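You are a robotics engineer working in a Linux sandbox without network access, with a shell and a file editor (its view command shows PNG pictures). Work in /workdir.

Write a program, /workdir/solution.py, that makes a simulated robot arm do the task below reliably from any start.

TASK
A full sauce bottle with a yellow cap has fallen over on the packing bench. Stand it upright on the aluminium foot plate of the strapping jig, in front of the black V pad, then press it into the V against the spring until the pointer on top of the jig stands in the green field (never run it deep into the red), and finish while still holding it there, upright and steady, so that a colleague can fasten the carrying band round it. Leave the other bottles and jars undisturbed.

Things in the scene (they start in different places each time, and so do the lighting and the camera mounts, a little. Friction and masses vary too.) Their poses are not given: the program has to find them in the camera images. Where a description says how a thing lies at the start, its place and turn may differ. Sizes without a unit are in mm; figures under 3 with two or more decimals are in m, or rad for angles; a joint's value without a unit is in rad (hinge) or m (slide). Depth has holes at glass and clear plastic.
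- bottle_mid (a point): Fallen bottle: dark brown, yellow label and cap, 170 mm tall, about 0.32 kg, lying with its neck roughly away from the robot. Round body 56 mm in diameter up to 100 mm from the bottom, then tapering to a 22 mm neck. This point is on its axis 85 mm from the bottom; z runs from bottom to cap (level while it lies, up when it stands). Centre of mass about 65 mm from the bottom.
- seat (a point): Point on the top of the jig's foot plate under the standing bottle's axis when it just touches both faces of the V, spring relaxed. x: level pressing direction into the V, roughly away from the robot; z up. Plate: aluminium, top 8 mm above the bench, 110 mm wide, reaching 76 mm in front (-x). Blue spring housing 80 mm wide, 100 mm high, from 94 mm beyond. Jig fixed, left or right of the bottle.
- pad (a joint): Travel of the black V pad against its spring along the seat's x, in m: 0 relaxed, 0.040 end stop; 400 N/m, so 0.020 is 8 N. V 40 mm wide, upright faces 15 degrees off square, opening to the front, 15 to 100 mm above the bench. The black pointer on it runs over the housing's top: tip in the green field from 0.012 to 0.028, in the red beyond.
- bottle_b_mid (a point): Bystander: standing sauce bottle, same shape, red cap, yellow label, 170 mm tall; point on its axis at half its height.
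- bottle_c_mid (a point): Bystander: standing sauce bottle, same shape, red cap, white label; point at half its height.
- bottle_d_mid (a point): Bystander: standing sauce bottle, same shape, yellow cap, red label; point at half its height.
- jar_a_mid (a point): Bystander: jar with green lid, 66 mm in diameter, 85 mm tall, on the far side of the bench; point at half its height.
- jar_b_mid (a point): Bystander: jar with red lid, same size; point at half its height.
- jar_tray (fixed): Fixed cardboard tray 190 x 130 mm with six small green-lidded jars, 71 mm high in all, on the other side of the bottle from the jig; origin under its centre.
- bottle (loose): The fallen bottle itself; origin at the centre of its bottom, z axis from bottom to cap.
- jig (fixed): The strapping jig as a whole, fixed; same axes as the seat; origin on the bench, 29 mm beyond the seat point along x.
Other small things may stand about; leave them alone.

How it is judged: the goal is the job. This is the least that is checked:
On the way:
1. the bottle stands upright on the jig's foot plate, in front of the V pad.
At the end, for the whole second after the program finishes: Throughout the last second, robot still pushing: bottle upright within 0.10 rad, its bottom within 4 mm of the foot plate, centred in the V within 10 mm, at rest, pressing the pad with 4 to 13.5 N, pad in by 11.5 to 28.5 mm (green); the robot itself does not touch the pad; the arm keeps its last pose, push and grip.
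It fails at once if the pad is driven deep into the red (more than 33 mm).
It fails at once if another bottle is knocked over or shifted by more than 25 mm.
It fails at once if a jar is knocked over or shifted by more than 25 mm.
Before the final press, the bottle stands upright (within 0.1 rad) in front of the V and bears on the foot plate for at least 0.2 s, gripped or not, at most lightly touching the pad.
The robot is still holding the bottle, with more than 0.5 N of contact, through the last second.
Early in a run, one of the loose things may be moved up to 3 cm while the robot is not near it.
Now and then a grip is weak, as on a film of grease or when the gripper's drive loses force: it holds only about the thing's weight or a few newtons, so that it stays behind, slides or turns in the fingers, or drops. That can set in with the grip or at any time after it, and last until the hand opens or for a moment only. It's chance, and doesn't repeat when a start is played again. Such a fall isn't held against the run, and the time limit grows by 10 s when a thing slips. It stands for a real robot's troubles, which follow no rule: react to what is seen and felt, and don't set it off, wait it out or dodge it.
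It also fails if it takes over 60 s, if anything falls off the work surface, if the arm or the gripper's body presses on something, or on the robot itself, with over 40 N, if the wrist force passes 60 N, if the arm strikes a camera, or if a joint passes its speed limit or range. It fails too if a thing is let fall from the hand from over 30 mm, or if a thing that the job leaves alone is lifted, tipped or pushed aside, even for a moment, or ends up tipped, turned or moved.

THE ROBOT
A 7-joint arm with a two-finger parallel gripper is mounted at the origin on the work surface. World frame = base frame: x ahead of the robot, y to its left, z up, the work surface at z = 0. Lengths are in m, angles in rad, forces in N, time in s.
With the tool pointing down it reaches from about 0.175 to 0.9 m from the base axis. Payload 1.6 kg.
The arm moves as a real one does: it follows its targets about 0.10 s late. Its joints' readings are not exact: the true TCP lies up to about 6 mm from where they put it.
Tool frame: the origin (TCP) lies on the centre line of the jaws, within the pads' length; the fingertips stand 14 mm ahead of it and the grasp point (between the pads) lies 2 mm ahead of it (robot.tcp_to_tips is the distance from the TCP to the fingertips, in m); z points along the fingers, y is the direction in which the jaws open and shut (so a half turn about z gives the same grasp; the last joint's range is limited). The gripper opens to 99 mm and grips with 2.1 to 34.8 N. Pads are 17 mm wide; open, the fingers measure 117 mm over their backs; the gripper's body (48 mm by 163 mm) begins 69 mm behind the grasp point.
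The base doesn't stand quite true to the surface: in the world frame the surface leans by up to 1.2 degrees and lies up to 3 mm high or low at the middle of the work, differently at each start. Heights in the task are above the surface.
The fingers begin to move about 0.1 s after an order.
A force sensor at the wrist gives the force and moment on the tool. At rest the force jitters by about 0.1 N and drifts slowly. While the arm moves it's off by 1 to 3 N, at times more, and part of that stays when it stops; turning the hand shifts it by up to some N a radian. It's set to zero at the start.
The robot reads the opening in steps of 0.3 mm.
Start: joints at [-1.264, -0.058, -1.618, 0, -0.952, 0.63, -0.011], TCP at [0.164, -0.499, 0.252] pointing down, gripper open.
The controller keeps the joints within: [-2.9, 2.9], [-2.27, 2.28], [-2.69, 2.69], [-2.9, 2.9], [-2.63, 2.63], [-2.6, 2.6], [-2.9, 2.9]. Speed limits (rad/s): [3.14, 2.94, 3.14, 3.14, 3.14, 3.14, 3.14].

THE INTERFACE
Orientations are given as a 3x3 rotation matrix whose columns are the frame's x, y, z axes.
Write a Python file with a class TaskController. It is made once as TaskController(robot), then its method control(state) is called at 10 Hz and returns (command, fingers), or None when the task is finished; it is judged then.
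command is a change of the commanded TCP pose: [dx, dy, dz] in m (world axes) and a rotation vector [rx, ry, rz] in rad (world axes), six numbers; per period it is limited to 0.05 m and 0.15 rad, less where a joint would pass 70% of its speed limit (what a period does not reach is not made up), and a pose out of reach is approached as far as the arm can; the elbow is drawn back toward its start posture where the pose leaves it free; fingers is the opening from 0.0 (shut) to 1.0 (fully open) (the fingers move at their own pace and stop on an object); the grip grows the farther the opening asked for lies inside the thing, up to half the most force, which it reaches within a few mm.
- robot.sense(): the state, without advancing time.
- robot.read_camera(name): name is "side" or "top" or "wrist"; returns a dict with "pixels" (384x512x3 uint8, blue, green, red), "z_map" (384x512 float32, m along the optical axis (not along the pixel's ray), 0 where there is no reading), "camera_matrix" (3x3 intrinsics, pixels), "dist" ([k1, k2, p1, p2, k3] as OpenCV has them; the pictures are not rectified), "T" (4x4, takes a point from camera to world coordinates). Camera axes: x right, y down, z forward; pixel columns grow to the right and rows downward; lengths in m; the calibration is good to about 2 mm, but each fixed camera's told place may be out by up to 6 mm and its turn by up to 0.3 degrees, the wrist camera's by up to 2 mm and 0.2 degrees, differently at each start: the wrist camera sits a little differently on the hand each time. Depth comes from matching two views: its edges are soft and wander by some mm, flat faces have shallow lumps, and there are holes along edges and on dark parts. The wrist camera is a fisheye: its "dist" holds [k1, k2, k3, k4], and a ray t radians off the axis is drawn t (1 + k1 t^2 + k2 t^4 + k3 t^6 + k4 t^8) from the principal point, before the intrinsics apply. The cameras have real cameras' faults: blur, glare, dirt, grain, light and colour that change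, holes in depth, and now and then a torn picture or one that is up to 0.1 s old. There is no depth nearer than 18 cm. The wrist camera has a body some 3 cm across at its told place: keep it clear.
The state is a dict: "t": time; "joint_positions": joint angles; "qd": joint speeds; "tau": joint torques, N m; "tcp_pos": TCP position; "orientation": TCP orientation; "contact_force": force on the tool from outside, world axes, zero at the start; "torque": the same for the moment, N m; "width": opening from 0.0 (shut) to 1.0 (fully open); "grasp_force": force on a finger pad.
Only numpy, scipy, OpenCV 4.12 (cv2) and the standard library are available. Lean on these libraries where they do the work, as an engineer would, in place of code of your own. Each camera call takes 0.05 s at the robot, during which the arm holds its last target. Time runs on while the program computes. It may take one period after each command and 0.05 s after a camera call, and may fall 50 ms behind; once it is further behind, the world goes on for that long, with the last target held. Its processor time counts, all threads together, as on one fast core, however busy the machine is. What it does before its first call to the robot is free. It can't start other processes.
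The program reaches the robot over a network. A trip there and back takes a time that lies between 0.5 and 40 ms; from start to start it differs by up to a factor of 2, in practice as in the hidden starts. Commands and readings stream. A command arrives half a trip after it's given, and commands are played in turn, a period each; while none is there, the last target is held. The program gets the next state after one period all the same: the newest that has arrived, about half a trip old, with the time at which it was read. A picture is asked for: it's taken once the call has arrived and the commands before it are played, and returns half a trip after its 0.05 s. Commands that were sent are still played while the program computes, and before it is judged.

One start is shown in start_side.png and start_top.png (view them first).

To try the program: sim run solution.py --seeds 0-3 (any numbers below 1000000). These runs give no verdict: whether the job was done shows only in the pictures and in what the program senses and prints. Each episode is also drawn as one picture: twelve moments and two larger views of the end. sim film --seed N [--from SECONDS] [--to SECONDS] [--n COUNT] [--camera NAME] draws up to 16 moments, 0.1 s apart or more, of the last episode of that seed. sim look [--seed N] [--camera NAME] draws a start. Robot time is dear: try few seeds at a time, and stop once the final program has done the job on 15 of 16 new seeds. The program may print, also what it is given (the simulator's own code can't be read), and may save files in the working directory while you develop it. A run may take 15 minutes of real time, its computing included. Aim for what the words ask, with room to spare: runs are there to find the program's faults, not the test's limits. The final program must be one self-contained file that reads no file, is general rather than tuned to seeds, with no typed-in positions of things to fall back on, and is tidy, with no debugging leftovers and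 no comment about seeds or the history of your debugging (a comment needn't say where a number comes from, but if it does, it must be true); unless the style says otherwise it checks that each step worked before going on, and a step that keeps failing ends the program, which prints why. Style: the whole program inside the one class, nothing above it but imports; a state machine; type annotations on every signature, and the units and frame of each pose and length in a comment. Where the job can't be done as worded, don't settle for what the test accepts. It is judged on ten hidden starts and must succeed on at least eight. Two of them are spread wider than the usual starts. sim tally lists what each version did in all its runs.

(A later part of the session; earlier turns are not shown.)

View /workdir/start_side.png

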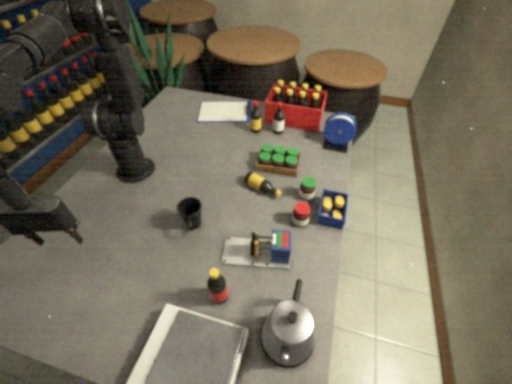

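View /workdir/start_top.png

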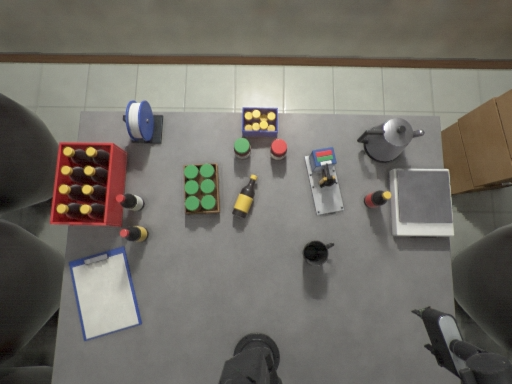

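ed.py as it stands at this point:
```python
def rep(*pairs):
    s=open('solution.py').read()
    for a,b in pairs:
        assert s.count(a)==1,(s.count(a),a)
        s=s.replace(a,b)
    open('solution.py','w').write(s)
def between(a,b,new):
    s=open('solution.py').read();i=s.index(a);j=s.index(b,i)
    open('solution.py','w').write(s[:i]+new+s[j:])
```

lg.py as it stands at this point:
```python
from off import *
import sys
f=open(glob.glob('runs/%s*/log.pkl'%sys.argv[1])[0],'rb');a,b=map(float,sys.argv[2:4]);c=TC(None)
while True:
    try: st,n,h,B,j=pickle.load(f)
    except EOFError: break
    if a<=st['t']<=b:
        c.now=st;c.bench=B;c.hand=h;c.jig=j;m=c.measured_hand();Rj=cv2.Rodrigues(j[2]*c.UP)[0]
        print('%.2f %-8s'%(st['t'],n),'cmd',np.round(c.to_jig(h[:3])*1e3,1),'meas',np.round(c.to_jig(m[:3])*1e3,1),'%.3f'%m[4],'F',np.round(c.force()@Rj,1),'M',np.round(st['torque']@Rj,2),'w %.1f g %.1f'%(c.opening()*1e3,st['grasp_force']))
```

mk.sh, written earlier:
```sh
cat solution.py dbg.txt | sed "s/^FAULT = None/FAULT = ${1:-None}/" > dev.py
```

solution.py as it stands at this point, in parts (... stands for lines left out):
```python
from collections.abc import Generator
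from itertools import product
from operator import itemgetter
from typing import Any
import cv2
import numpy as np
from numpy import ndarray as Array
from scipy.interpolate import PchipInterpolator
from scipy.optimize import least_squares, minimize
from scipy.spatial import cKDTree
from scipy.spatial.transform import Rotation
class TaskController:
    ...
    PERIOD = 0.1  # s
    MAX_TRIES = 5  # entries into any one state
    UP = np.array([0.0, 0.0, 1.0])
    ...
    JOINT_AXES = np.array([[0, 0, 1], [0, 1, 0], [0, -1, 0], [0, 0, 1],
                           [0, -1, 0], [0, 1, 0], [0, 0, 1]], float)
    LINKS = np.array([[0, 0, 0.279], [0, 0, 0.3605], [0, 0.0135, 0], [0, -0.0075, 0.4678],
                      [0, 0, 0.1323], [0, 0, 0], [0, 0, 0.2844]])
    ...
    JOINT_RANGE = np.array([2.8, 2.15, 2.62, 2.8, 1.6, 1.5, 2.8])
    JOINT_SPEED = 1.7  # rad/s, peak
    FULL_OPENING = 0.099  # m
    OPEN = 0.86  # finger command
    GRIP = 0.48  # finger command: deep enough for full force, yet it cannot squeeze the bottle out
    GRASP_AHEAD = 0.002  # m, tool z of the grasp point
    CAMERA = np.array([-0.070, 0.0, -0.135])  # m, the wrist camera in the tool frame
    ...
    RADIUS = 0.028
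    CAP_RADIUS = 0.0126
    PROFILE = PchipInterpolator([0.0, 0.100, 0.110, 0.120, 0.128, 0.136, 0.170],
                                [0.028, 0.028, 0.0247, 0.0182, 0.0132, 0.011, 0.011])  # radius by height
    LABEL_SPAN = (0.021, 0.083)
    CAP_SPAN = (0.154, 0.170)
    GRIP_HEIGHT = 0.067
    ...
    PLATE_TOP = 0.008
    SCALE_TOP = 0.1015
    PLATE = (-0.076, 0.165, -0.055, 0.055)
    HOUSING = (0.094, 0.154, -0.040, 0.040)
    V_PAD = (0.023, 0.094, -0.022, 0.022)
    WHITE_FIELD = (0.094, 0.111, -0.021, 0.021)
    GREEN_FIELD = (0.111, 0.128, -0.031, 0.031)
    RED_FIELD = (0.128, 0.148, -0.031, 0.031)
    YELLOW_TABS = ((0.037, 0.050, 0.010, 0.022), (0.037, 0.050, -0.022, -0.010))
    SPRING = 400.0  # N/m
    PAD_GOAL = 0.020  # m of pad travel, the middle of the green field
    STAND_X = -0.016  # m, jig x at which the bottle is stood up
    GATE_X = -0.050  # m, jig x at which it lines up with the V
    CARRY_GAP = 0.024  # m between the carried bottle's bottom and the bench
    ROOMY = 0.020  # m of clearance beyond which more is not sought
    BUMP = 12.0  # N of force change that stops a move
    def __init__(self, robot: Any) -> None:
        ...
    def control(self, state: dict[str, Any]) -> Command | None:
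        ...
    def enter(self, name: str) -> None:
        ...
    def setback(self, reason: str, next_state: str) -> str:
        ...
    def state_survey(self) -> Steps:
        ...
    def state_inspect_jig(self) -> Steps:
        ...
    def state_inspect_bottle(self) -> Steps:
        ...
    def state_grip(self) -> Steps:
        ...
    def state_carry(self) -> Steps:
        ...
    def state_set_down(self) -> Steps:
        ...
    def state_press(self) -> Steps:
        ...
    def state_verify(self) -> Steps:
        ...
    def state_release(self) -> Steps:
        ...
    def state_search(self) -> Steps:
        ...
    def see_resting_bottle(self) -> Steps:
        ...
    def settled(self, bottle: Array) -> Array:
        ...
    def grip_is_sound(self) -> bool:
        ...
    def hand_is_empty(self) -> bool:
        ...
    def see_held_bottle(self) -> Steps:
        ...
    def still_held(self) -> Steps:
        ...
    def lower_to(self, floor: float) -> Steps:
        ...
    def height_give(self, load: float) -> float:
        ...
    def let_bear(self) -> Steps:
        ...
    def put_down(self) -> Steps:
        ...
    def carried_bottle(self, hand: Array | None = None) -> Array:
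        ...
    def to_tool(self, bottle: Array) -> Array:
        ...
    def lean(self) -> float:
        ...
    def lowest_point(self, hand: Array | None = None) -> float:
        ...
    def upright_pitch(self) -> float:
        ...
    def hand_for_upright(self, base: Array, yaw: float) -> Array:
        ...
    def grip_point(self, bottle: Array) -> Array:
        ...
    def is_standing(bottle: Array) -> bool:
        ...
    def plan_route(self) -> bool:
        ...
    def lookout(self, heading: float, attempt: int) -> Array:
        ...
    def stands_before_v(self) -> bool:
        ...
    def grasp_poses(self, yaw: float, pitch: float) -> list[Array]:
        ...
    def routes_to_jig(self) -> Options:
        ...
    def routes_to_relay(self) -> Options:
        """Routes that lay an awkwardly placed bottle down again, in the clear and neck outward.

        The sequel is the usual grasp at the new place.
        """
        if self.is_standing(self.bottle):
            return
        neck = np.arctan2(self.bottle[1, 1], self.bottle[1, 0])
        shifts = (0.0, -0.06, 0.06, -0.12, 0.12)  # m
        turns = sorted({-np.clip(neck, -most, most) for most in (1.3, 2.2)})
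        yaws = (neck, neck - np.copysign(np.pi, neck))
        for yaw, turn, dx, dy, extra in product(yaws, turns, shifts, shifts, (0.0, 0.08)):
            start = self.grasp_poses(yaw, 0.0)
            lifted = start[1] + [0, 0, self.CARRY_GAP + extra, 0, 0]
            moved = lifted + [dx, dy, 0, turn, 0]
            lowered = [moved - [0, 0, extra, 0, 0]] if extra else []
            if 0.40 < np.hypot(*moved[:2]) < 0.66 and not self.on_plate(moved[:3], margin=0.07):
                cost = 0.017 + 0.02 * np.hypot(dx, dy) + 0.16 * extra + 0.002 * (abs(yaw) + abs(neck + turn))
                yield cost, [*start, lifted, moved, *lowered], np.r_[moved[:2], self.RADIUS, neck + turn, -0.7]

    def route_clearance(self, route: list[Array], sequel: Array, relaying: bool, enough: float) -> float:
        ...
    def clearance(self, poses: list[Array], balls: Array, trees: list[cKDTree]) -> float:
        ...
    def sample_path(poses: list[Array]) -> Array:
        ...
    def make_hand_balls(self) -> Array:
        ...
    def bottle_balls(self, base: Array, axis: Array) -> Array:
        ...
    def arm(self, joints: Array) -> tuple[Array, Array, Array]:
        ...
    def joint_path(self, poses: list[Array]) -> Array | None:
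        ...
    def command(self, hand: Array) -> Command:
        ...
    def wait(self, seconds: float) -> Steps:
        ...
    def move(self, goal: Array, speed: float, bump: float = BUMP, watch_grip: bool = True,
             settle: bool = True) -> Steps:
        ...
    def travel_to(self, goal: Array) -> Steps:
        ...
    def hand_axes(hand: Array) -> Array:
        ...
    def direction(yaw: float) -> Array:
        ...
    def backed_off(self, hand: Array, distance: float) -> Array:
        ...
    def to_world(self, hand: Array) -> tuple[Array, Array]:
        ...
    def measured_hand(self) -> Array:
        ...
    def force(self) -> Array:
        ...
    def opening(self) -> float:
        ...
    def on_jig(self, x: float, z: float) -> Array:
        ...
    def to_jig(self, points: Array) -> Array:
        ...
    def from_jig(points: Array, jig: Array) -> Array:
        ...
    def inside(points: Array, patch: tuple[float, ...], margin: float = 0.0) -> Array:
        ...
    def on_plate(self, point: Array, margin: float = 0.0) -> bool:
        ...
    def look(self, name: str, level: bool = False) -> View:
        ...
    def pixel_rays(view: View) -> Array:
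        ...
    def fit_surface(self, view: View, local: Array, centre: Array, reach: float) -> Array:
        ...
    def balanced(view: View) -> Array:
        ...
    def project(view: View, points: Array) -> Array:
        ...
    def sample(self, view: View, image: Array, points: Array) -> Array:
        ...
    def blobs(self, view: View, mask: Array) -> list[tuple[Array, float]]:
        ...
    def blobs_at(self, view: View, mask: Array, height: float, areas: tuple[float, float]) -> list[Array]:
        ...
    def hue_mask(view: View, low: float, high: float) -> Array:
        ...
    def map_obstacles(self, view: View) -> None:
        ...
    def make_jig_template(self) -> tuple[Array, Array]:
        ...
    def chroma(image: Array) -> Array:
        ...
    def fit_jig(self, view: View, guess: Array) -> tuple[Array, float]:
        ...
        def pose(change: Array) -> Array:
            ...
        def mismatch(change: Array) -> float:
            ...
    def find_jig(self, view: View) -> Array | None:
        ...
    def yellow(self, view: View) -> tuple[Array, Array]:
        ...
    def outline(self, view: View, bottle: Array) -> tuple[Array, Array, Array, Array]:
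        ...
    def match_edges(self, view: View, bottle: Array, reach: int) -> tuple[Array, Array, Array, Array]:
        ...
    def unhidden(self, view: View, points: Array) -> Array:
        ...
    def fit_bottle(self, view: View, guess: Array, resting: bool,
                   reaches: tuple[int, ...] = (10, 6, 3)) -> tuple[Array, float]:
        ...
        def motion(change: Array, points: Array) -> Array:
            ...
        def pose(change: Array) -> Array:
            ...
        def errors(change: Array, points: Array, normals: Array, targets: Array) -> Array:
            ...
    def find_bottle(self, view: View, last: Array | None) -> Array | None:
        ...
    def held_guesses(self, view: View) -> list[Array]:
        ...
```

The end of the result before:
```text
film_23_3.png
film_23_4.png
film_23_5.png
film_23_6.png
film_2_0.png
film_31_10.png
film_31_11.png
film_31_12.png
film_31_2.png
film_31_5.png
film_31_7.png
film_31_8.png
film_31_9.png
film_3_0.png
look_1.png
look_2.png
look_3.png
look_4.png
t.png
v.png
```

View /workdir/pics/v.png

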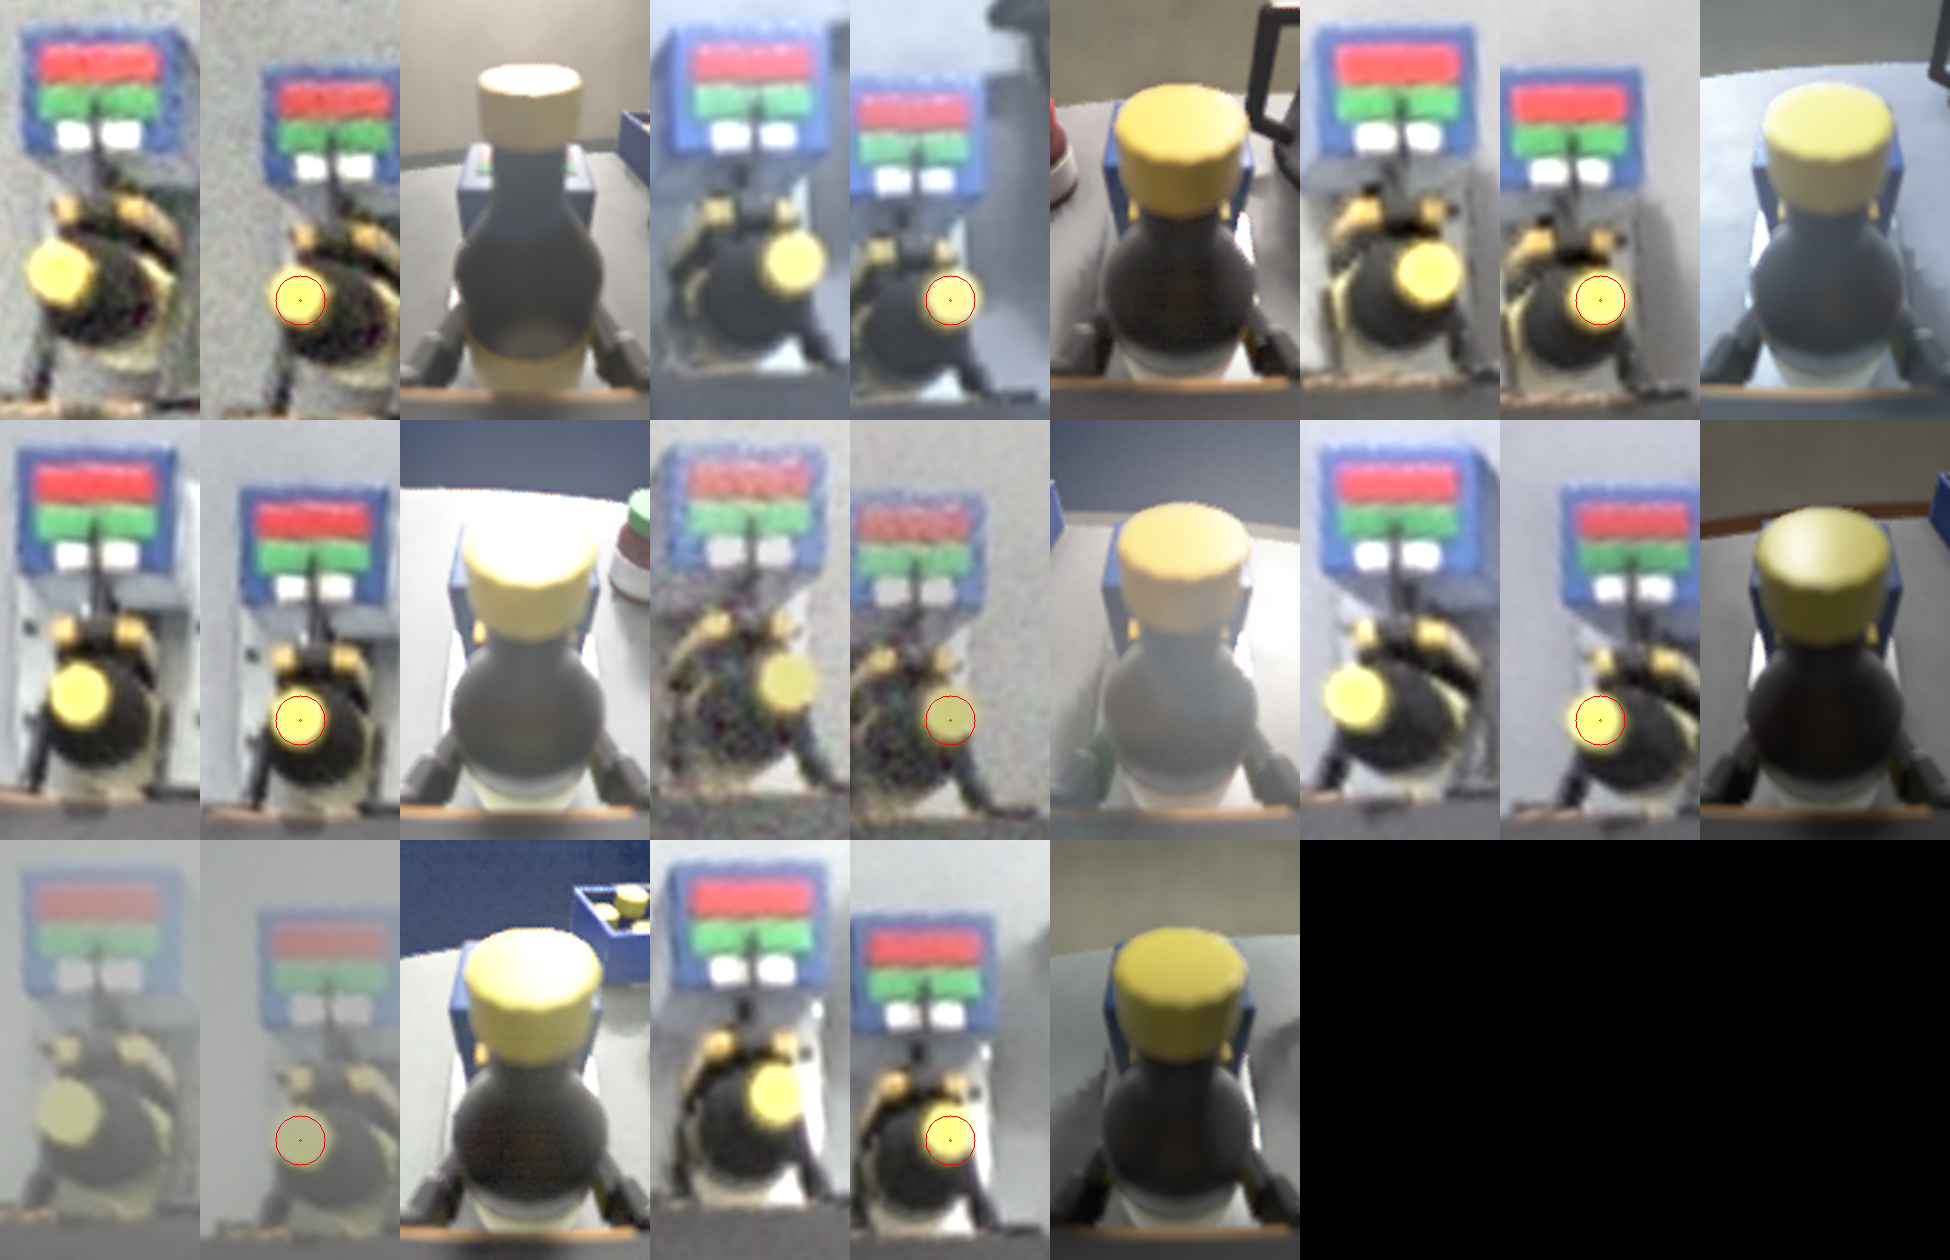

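```bash
cd /workdir; python3 - <<'E'
from ed import *
rep(('''                cost = 0.017 + 0.02 * np.hypot(dx, dy) + 0.16 * extra + 0.002 * (abs(yaw) + abs(neck + turn))
''','''                cost = 0.017 + 0.02 * (np.hypot(dx, dy) + 0.5 * dx) + 0.16 * extra
                cost += 0.002 * (abs(yaw) + abs(neck + turn))
'''))
s=open('dbg.txt').read()
s=s.replace("        c = super().control(st)\n","        real = st\n        if s.fault_left and FAULT[4] and st['grasp_force'] > .3: st = dict(st, grasp_force=17.4)\n        c = super().control(st); st = real\n        if c is not None and s.fault_left and c[1] > .8: s.fault_left = 0\n")
open('dbg.txt','w').write(s)
E
i=0; for f in "('carry',2.0,4,0.65,0)" "('carry',1.3,999,0.553,1)" "('press',1.6,999,0.551,1)" "('carry',2.7,3,0.65,0)"; do i=$((i+1)); sh mk.sh "$f"; cp dev.py dev$i.py; echo "== $f"; sim run dev$i.py --seeds $((12+i)) > o$i.txt; grep -v -e fitjig -e printed -e ' jig \[' o$i.txt; done
```

```text
== ('carry',2.0,4,0.65,0)
seed 13: ran (16.52 s, 0.8 s of it while the program computed)
  peaks (forces smoothed over 0.04 s; joint_speed as a share of its limit): {'wrist_N': 3.82, 'joint_speed': 0.31}
    /workdir/runs/19152276_994
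    [2.5 inspect_bottle] [3.9 grip]    route 4 [ 0.5368 -0.2409  0.091  -0.1329  0.85  ] room 1.0000 False w 0.0552 gf 17.4 bottle [ 0.5692 -0.0041  0.027   0.8239 -0.5667 -0.    ]
    [7.4 carry]    held (array([-0.0017, -0.    ,  0.0027]), array([ 0.0007, -0.0013, -0.0008]))
    FAULT 9.4833
    9.7 s: the grip failed or the bottle met something
    [9.7 release]    held None
    [11.9 inspect_bottle] 12.6 s: no clear way to grip and carry the bottle
    [12.6 inspect_bottle] 13.4 s: no clear way to grip and carry the bottle
    [13.4 inspect_bottle] 14.1 s: no clear way to grip and carry the bottle
    [14.1 inspect_bottle] 15.1 s: no clear way to grip and carry the bottle
    [15.1 inspect_bottle] Giving up: no clear way to grip and carry the bottle.
seed 13 drawn, picture: /workdir/pics/film_32_13.png
1 run
== ('carry',1.3,999,0.553,1)
seed 14: ran (20.84 s, 0.17 s of it while the program computed)
  peaks (forces smoothed over 0.04 s; joint_speed as a share of its limit): {'wrist_N': 9.49, 'joint_speed': 0.5}
    /workdir/runs/19195587_682
    [2.6 inspect_bottle] [4.6 grip]    route 4 [ 0.5458 -0.2637  0.091   0.166   0.85  ] room 0.0113 False w 0.0552 gf 17.4 bottle [ 0.5385  0.0973  0.028   0.9973 -0.0739  0.    ]
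    [7.8 carry]    held (array([-0.0007,  0.0001,  0.0001]), array([ 0.0065,  0.0038, -0.0074]))
    FAULT 9.175
       held (array([-0.0002, -0.0001, -0.0009]), array([-0.0005,  0.0058,  0.0006]))
    [12.1 set_down]    held (array([ 0.0007, -0.0002, -0.0015]), array([-0.0126,  0.0081,  0.0147]))
    [16.3 press]    base [ 0.0179 -0.0001  0.0075] dF [-7.7366  0.3257  0.3689] q [-0.7955  0.1181 -2.0937  1.1789 -0.6249  0.1114 -1.8156]
    [18.8 verify]    held (array([-0.0003,  0.0002, -0.0011]), array([-0.0037,  0.0024,  0.0043]))
    Holding the bottle in the V with 7.9 N, 19 mm beyond the seat.
       base [ 0.019  -0.0001  0.0075] dF [-8.0275  0.1164  0.6685] q [-0.7934  0.1201 -2.0915  1.179  -0.6242  0.1108 -1.8142]
    [19.4 done] 
seed 14 drawn, picture: /workdir/pics/film_33_14.png
1 run
== ('press',1.6,999,0.551,1)
seed 15: ran (20.65 s, 0.16 s of it while the program computed)
  peaks (forces smoothed over 0.04 s; joint_speed as a share of its limit): {'wrist_N': 10.98, 'joint_speed': 0.5}
    /workdir/runs/19241700_478
    [3.5 inspect_bottle] [5.1 grip]    route 4 [ 0.525   0.2153  0.091  -0.2399  0.85  ] room 1.0000 False w 0.0552 gf 17.4 bottle [ 0.4834  0.0477  0.0279  0.9989 -0.0461 -0.    ]
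    [8.3 carry]    held (array([-0.001 ,  0.0021,  0.0011]), array([-0.0048, -0.0015,  0.0055]))
       held (array([-0.0001,  0.0021, -0.0019]), array([-0.0166,  0.0005,  0.0195]))
    [12.2 set_down]    held (array([ 0.0006,  0.0022, -0.0022]), array([-0.0225, -0.0008,  0.0267]))
    [16.3 press] FAULT 18.0
       base [ 0.0149 -0.0003  0.0086] dF [-8.7141  1.6474  0.871 ] q [ 0.7184  0.0224 -2.2151 -1.1916 -0.6312  0.0861  1.8424]
    [18.6 verify]    held (array([-0.0011,  0.0021, -0.0007]), array([-0.005 ,  0.002 ,  0.0058]))
    Holding the bottle in the V with 9.2 N, 17 mm beyond the seat.
       base [ 0.0165 -0.0002  0.0086] dF [-9.126   1.3093  1.88  ] q [ 0.7152  0.0253 -2.2122 -1.1925 -0.6299  0.0852  1.841 ]
    [19.2 done] 
seed 15 drawn, picture: /workdir/pics/film_34_15.png
1 run
== ('carry',2.7,3,0.65,0)
seed 16: ran (19.17 s, 0.38 s of it while the program computed)
  peaks (forces smoothed over 0.04 s; joint_speed as a share of its limit): {'wrist_N': 5.43, 'joint_speed': 0.48}
    /workdir/runs/19284704_651
    [2.5 inspect_bottle] [3.9 grip]    route 4 [ 0.5615 -0.2182  0.091  -0.0877  0.85  ] room 1.0000 False w 0.0552 gf 17.4 bottle [ 0.497  -0.0016  0.0279  0.8202 -0.572  -0.    ]
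    [7.2 carry]    held (array([-0.0015,  0.0013,  0.0008]), array([ 0.0041, -0.0099, -0.0046]))
    FAULT 10.0083
    10.2 s: the grip failed or the bottle met something
    [10.2 release]    held (array([ 0.0041, -0.0018,  0.0072]), array([ 0.3051, -0.0039, -0.2355]))
    [12.1 inspect_bottle] 13.3 s: the bottle is not where it was expected
    [14.8 inspect_bottle] 16.1 s: no clear way to grip and carry the bottle
    [16.1 inspect_bottle] 16.9 s: no clear way to grip and carry the bottle
    [16.9 inspect_bottle] 17.8 s: no clear way to grip and carry the bottle
    [17.8 inspect_bottle] Giving up: no clear way to grip and carry the bottle.
seed 16 drawn, picture: /workdir/pics/film_35_16.png
1 run
```

View /workdir/pics/film_32_13.png

View /workdir/pics/film_35_16.png

```bash
cd /workdir; python3 lg.py 19152276 9.3 11.2; python3 lg.py 19284704 9.8 11.5; python3 lg.py 19195587 9.2 9.8;python3 lg.py 19241700 18.2 18.6
```

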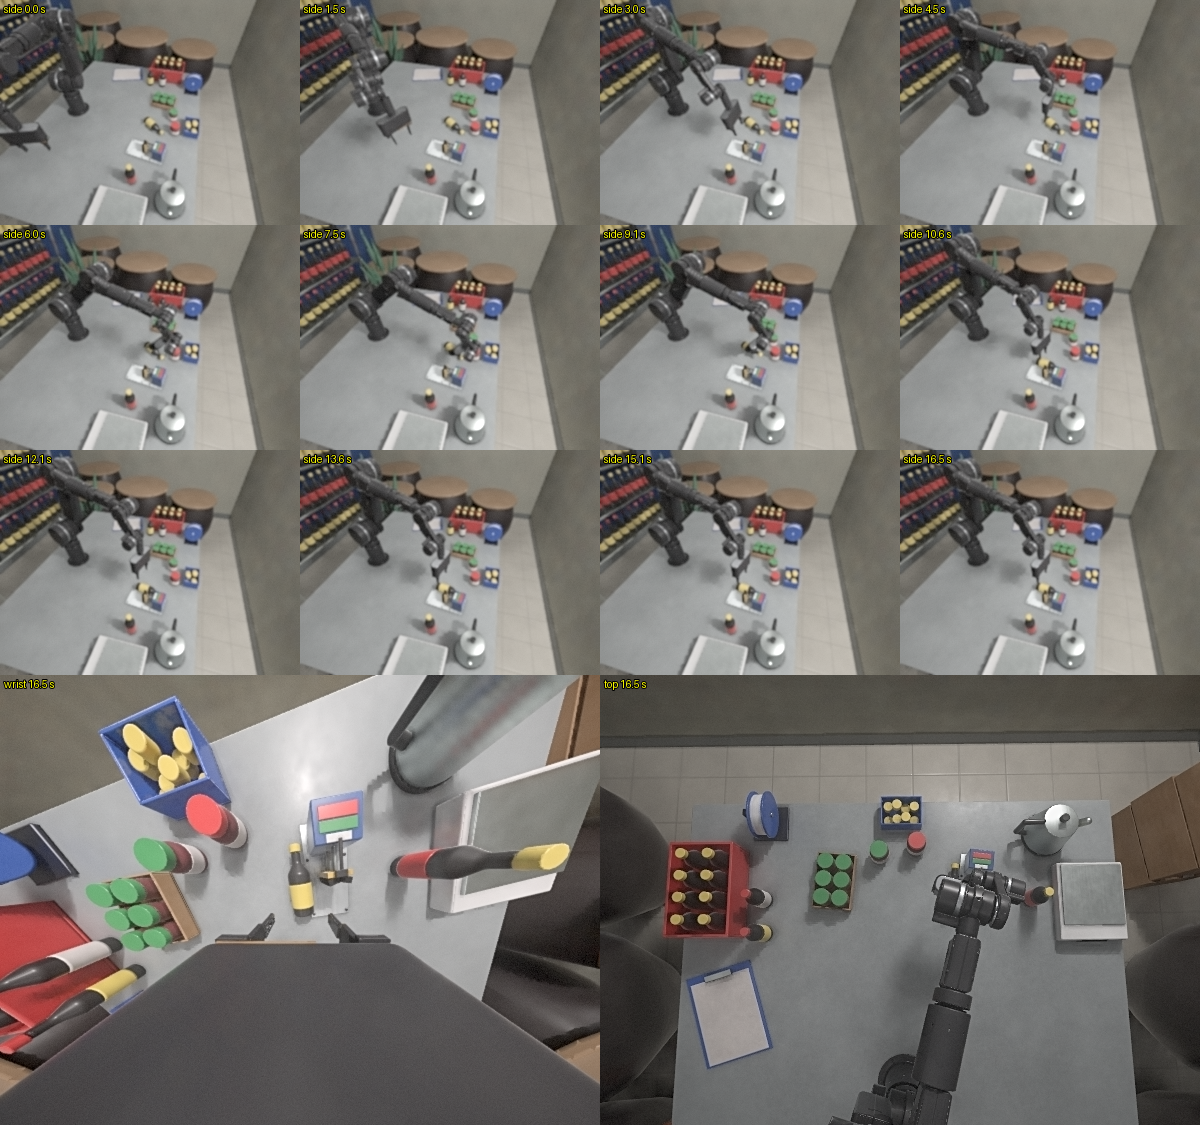

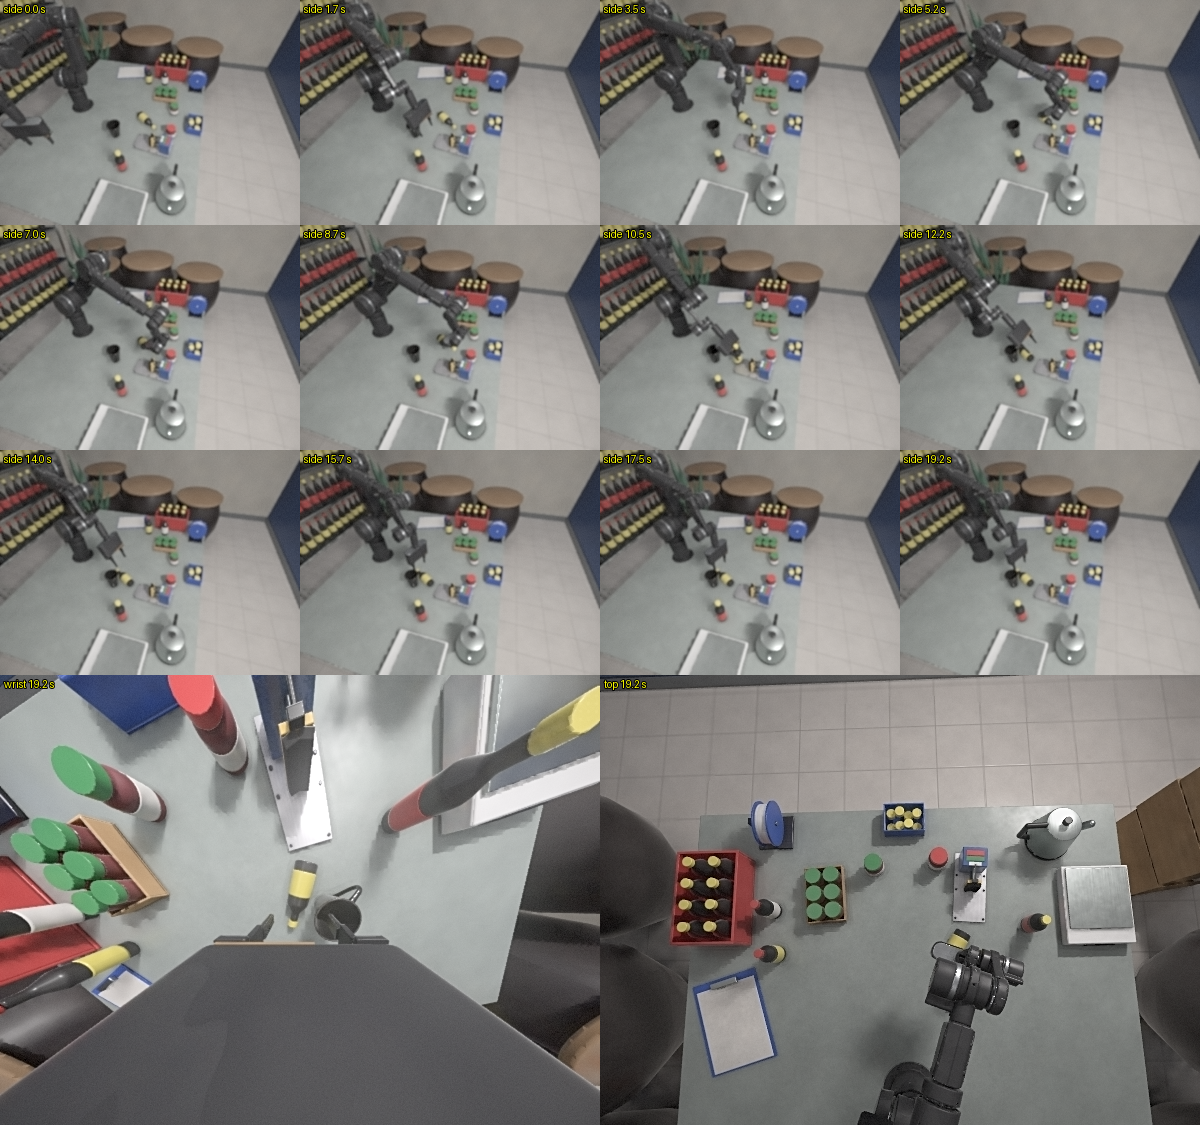

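```text
9.38 carry    cmd [-11.2 131.   74.3] meas [ -4.4 155.   71.7] -0.320 F [-0.2 -0.4 -3. ] M [-0.14 -0.37  0.  ] w 55.2 g 17.4
9.48 carry    cmd [-15.  118.3  75.9] meas [ -7.8 144.3  73.4] -0.234 F [ 0.8 -0.6 -3. ] M [-0.08 -0.29 -0.01] w 55.2 g 17.4
9.58 carry    cmd [-18.9 105.2  77.6] meas [-11.4 132.6  75. ] -0.144 F [ 0.1  0.3 -2.4] M [-0.04 -0.18  0.  ] w 55.2 g 17.4
9.68 release  cmd [-18.9 105.2  77.6] meas [-14.9 120.   77.2] -0.048 F [ 0.9 -0.1  0.7] M [-0.01 -0.05 -0.01] w 62.6 g 0.0
9.78 release  cmd [-18.9 105.2  77.6] meas [-20.7 108.7  80. ] 0.034 F [-0.6 -0.7  1.1] M [-0.06  0.08 -0.  ] w 64.2 g 0.0
9.88 release  cmd [-18.9 105.2  77.6] meas [-21.1 106.1  83.7] 0.058 F [ 0.4 -0.1  1.3] M [ 0.    0.03 -0.  ] w 64.2 g 0.0
9.98 release  cmd [-18.9 105.2  77.6] meas [-17.  105.5  81. ] 0.061 F [ 0.9 -0.6  0.8] M [-0.   -0.01 -0.02] w 64.2 g 0.0
10.14 release  cmd [-18.9 105.2  77.6] meas [-18.6 105.5  75. ] 0.052 F [ 0.9 -0.7 -0.1] M [ 0.01  0.02 -0.01] w 48.9 g 0.0
10.30 release  cmd [-18.9 105.2  77.6] meas [-18.6 105.3  76.4] 0.054 F [ 0.4 -0.3  0.2] M [ 0.    0.03 -0.01] w 47.5 g 0.0
10.47 release  cmd [-18.9 105.2  77.6] meas [-18.6 105.2  77.6] 0.056 F [ 0.4 -0.3  0.3] M [ 0.02  0.02 -0.01] w 47.5 g 0.0
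10.57 release  cmd [-18.9 105.2  77.6] meas [-18.7 105.2  77.7] 0.056 F [ 0.4 -0.4  0.2] M [ 0.01  0.02 -0.01] w 47.5 g 0.0
10.67 release  cmd [-18.9 105.2  77.6] meas [-18.9 105.1  77.6] 0.056 F [ 0.6 -0.6  0.1] M [ 0.01  0.02 -0.01] w 62.2 g 0.0
10.77 release  cmd [-18.9 105.2  77.6] meas [-19.  105.2  77.5] 0.056 F [ 0.7 -0.4 -0.2] M [ 0.01  0.03 -0.01] w 81.3 g 0.0
10.87 release  cmd [-18.9 105.2  81.6] meas [-19.1 105.1  77.5] 0.056 F [ 0.6 -0.5  0.1] M [ 0.01  0.03 -0.  ] w 84.7 g 0.0
10.97 release  cmd [-18.9 105.2  92.7] meas [-19.4 105.2  77.6] 0.055 F [ 0.7 -0.1 -0.2] M [0.01 0.02 0.  ] w 85.0 g 0.0
11.07 release  cmd [-18.9 105.2 108.7] meas [-19.9 105.2  80.8] 0.053 F [ 0.2 -0.2 -0.4] M [ 0.01  0.04 -0.01] w 85.0 g 0.0
11.17 release  cmd [-18.9 105.2 126.5] meas [-20.  105.2  91.1] 0.052 F [ 1.1 -1.1 -1.4] M [ 0.01  0.03 -0.03] w 85.0 g 0.0
9.81 carry    cmd [-55.8  43.   84.8] meas [-60.   67.8  82.4] 0.256 F [ 1.3 -0.7 -2.9] M [ 0.07  0.27 -0.01] w 55.2 g 17.4
9.91 carry    cmd [-54.5  33.5  86.1] meas [-58.6  57.   84. ] 0.358 F [ 2.1  1.  -2.5] M [0.11 0.37 0.  ] w 55.2 g 17.4
10.01 carry    cmd [-53.6  26.5  87.2] meas [-57.5  46.6  85.5] 0.456 F [ 0.8  0.7 -2.4] M [0.09 0.48 0.  ] w 55.2 g 17.4
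10.11 carry    cmd [-52.9  21.6  87.9] meas [-56.8  37.5  86.6] 0.540 F [ 0.6 -0.  -3. ] M [ 0.08  0.57 -0.01] w 55.2 g 17.4
10.21 release  cmd [-52.9  21.6  87.9] meas [-54.7  29.4  88.8] 0.608 F [ 0.6  0.6 -0.4] M [ 0.04  0.3  -0.01] w 62.6 g 0.0
10.31 release  cmd [-52.9  21.6  87.9] meas [-54.5  23.6  89.3] 0.648 F [ 0.9 -0.2  0.7] M [ 0.03  0.3  -0.02] w 64.2 g 0.0
10.41 release  cmd [-52.9  21.6  87.9] meas [-55.2  22.2  88.5] 0.655 F [-0.3  1.1 -0.2] M [0.1  0.41 0.04] w 64.2 g 0.1
10.51 release  cmd [-52.9  21.6  88.3] meas [-53.2  21.7  89.3] 0.659 F [ 1.7  1.3 -1.2] M [0.08 0.42 0.03] w 54.5 g 17.3
10.67 release  cmd [-52.5  21.4  89.1] meas [-52.5  21.4  89.1] 0.654 F [-0.   0.7  5.5] M [-0.03 -0.01  0.01] w 54.5 g 17.4
10.77 release  cmd [-52.5  21.4  89.1] meas [-52.1  21.6  89.6] 0.628 F [ 1.   0.6 -2.6] M [ 0.05  0.65 -0.  ] w 54.5 g 17.3
10.87 release  cmd [-52.5  21.4  89.1] meas [-50.9  22.5  89. ] 0.647 F [-4.5  3.1  9.3] M [ 0.08 -0.19  0.16] w 54.5 g 17.4
10.97 release  cmd [-52.5  21.4  89.1] meas [-53.9  22.6  87.8] 0.651 F [-0.2  0.8  1.1] M [0.08 0.37 0.02] w 69.3 g 0.0
11.07 release  cmd [-54.9  21.6  92.2] meas [-53.   21.8  89.2] 0.654 F [0.7 0.1 0. ] M [0.05 0.35 0.01] w 83.0 g 0.0
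11.17 release  cmd [-61.6  22.1 101. ] meas [-52.7  21.5  89.8] 0.655 F [ 0.6  0.8 -0.4] M [0.05 0.38 0.  ] w 85.0 g 0.0
11.27 release  cmd [-71.4  22.7 113.8] meas [-55.   21.6  92.2] 0.654 F [1.  1.2 0.5] M [0.06 0.32 0.01] w 85.0 g 0.0
11.37 release  cmd [-82.2  23.4 127.9] meas [-62.   22.3  99.4] 0.651 F [ 0.6  1.5 -1.2] M [0.06 0.33 0.02] w 85.0 g 0.0
11.47 release  cmd [-91.9  24.1 140.6] meas [-70.9  22.8 112.7] 0.653 F [ 1.4  1.2 -0.7] M [0.06 0.3  0.01] w 85.0 g 0.0
9.28 carry    cmd [ 56.  304.2  68.3] meas [ 62.9 324.4  66.8] -0.644 F [-0.2  0.7 -3.2] M [-0.15 -0.72 -0.02] w 55.2 g 17.4
9.38 carry    cmd [ 51.6 291.5  69.2] meas [ 59.8 315.4  67.7] -0.602 F [-0.5 -0.  -4.8] M [-0.11 -0.68 -0.  ] w 55.2 g 17.4
9.47 carry    cmd [ 46.6 277.3  70.3] meas [ 56.  304.6  68.6] -0.552 F [ 0.9  1.  -3.1] M [-0.11 -0.64  0.  ] w 55.2 g 17.4
9.57 carry    cmd [ 41.1 261.6  71.4] meas [ 51.6 292.   69.7] -0.494 F [-0.2  0.6 -3.4] M [-0.09 -0.57  0.  ] w 55.2 g 17.4
9.68 carry    cmd [ 35.2 244.7  72.7] meas [ 46.6 277.9  70.9] -0.429 F [ 1.8  0.3 -3.8] M [-0.07 -0.5  -0.  ] w 55.2 g 17.4
9.78 carry    cmd [ 29.  226.7  74. ] meas [ 41.1 262.4  72.3] -0.358 F [-0.5  0.6 -4.4] M [-0.04 -0.43  0.  ] w 55.2 g 17.4
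18.20 press    cmd [10.4  0.  77.4] meas [ 7.1 -0.3 77.3] 0.852 F [-8.1 -0.9  3.1] M [ 0.05  0.95 -0.  ] w 55.2 g 17.4
18.30 press    cmd [11.9  0.  77.5] meas [ 8.5 -0.3 77.3] 0.852 F [-8.4 -0.8  3.2] M [ 0.04  0.99 -0.  ] w 55.2 g 17.4
18.40 press    cmd [13.4  0.  77.6] meas [10.  -0.3 77.3] 0.852 F [-8.8 -0.9  2.9] M [ 0.04  1.02 -0.01] w 55.2 g 17.4
18.50 press    cmd [14.9  0.  77.6] meas [11.4 -0.3 77.3] 0.852 F [-9.5 -0.6  3.5] M [ 0.02  1.09 -0.02] w 55.2 g 17.4
18.60 verify   cmd [14.9  0.  77.6] meas [12.8 -0.3 77.3] 0.852 F [-10.6  -0.7   3.3] M [ 0.02  1.11 -0.04] w 55.2 g 17.4
```

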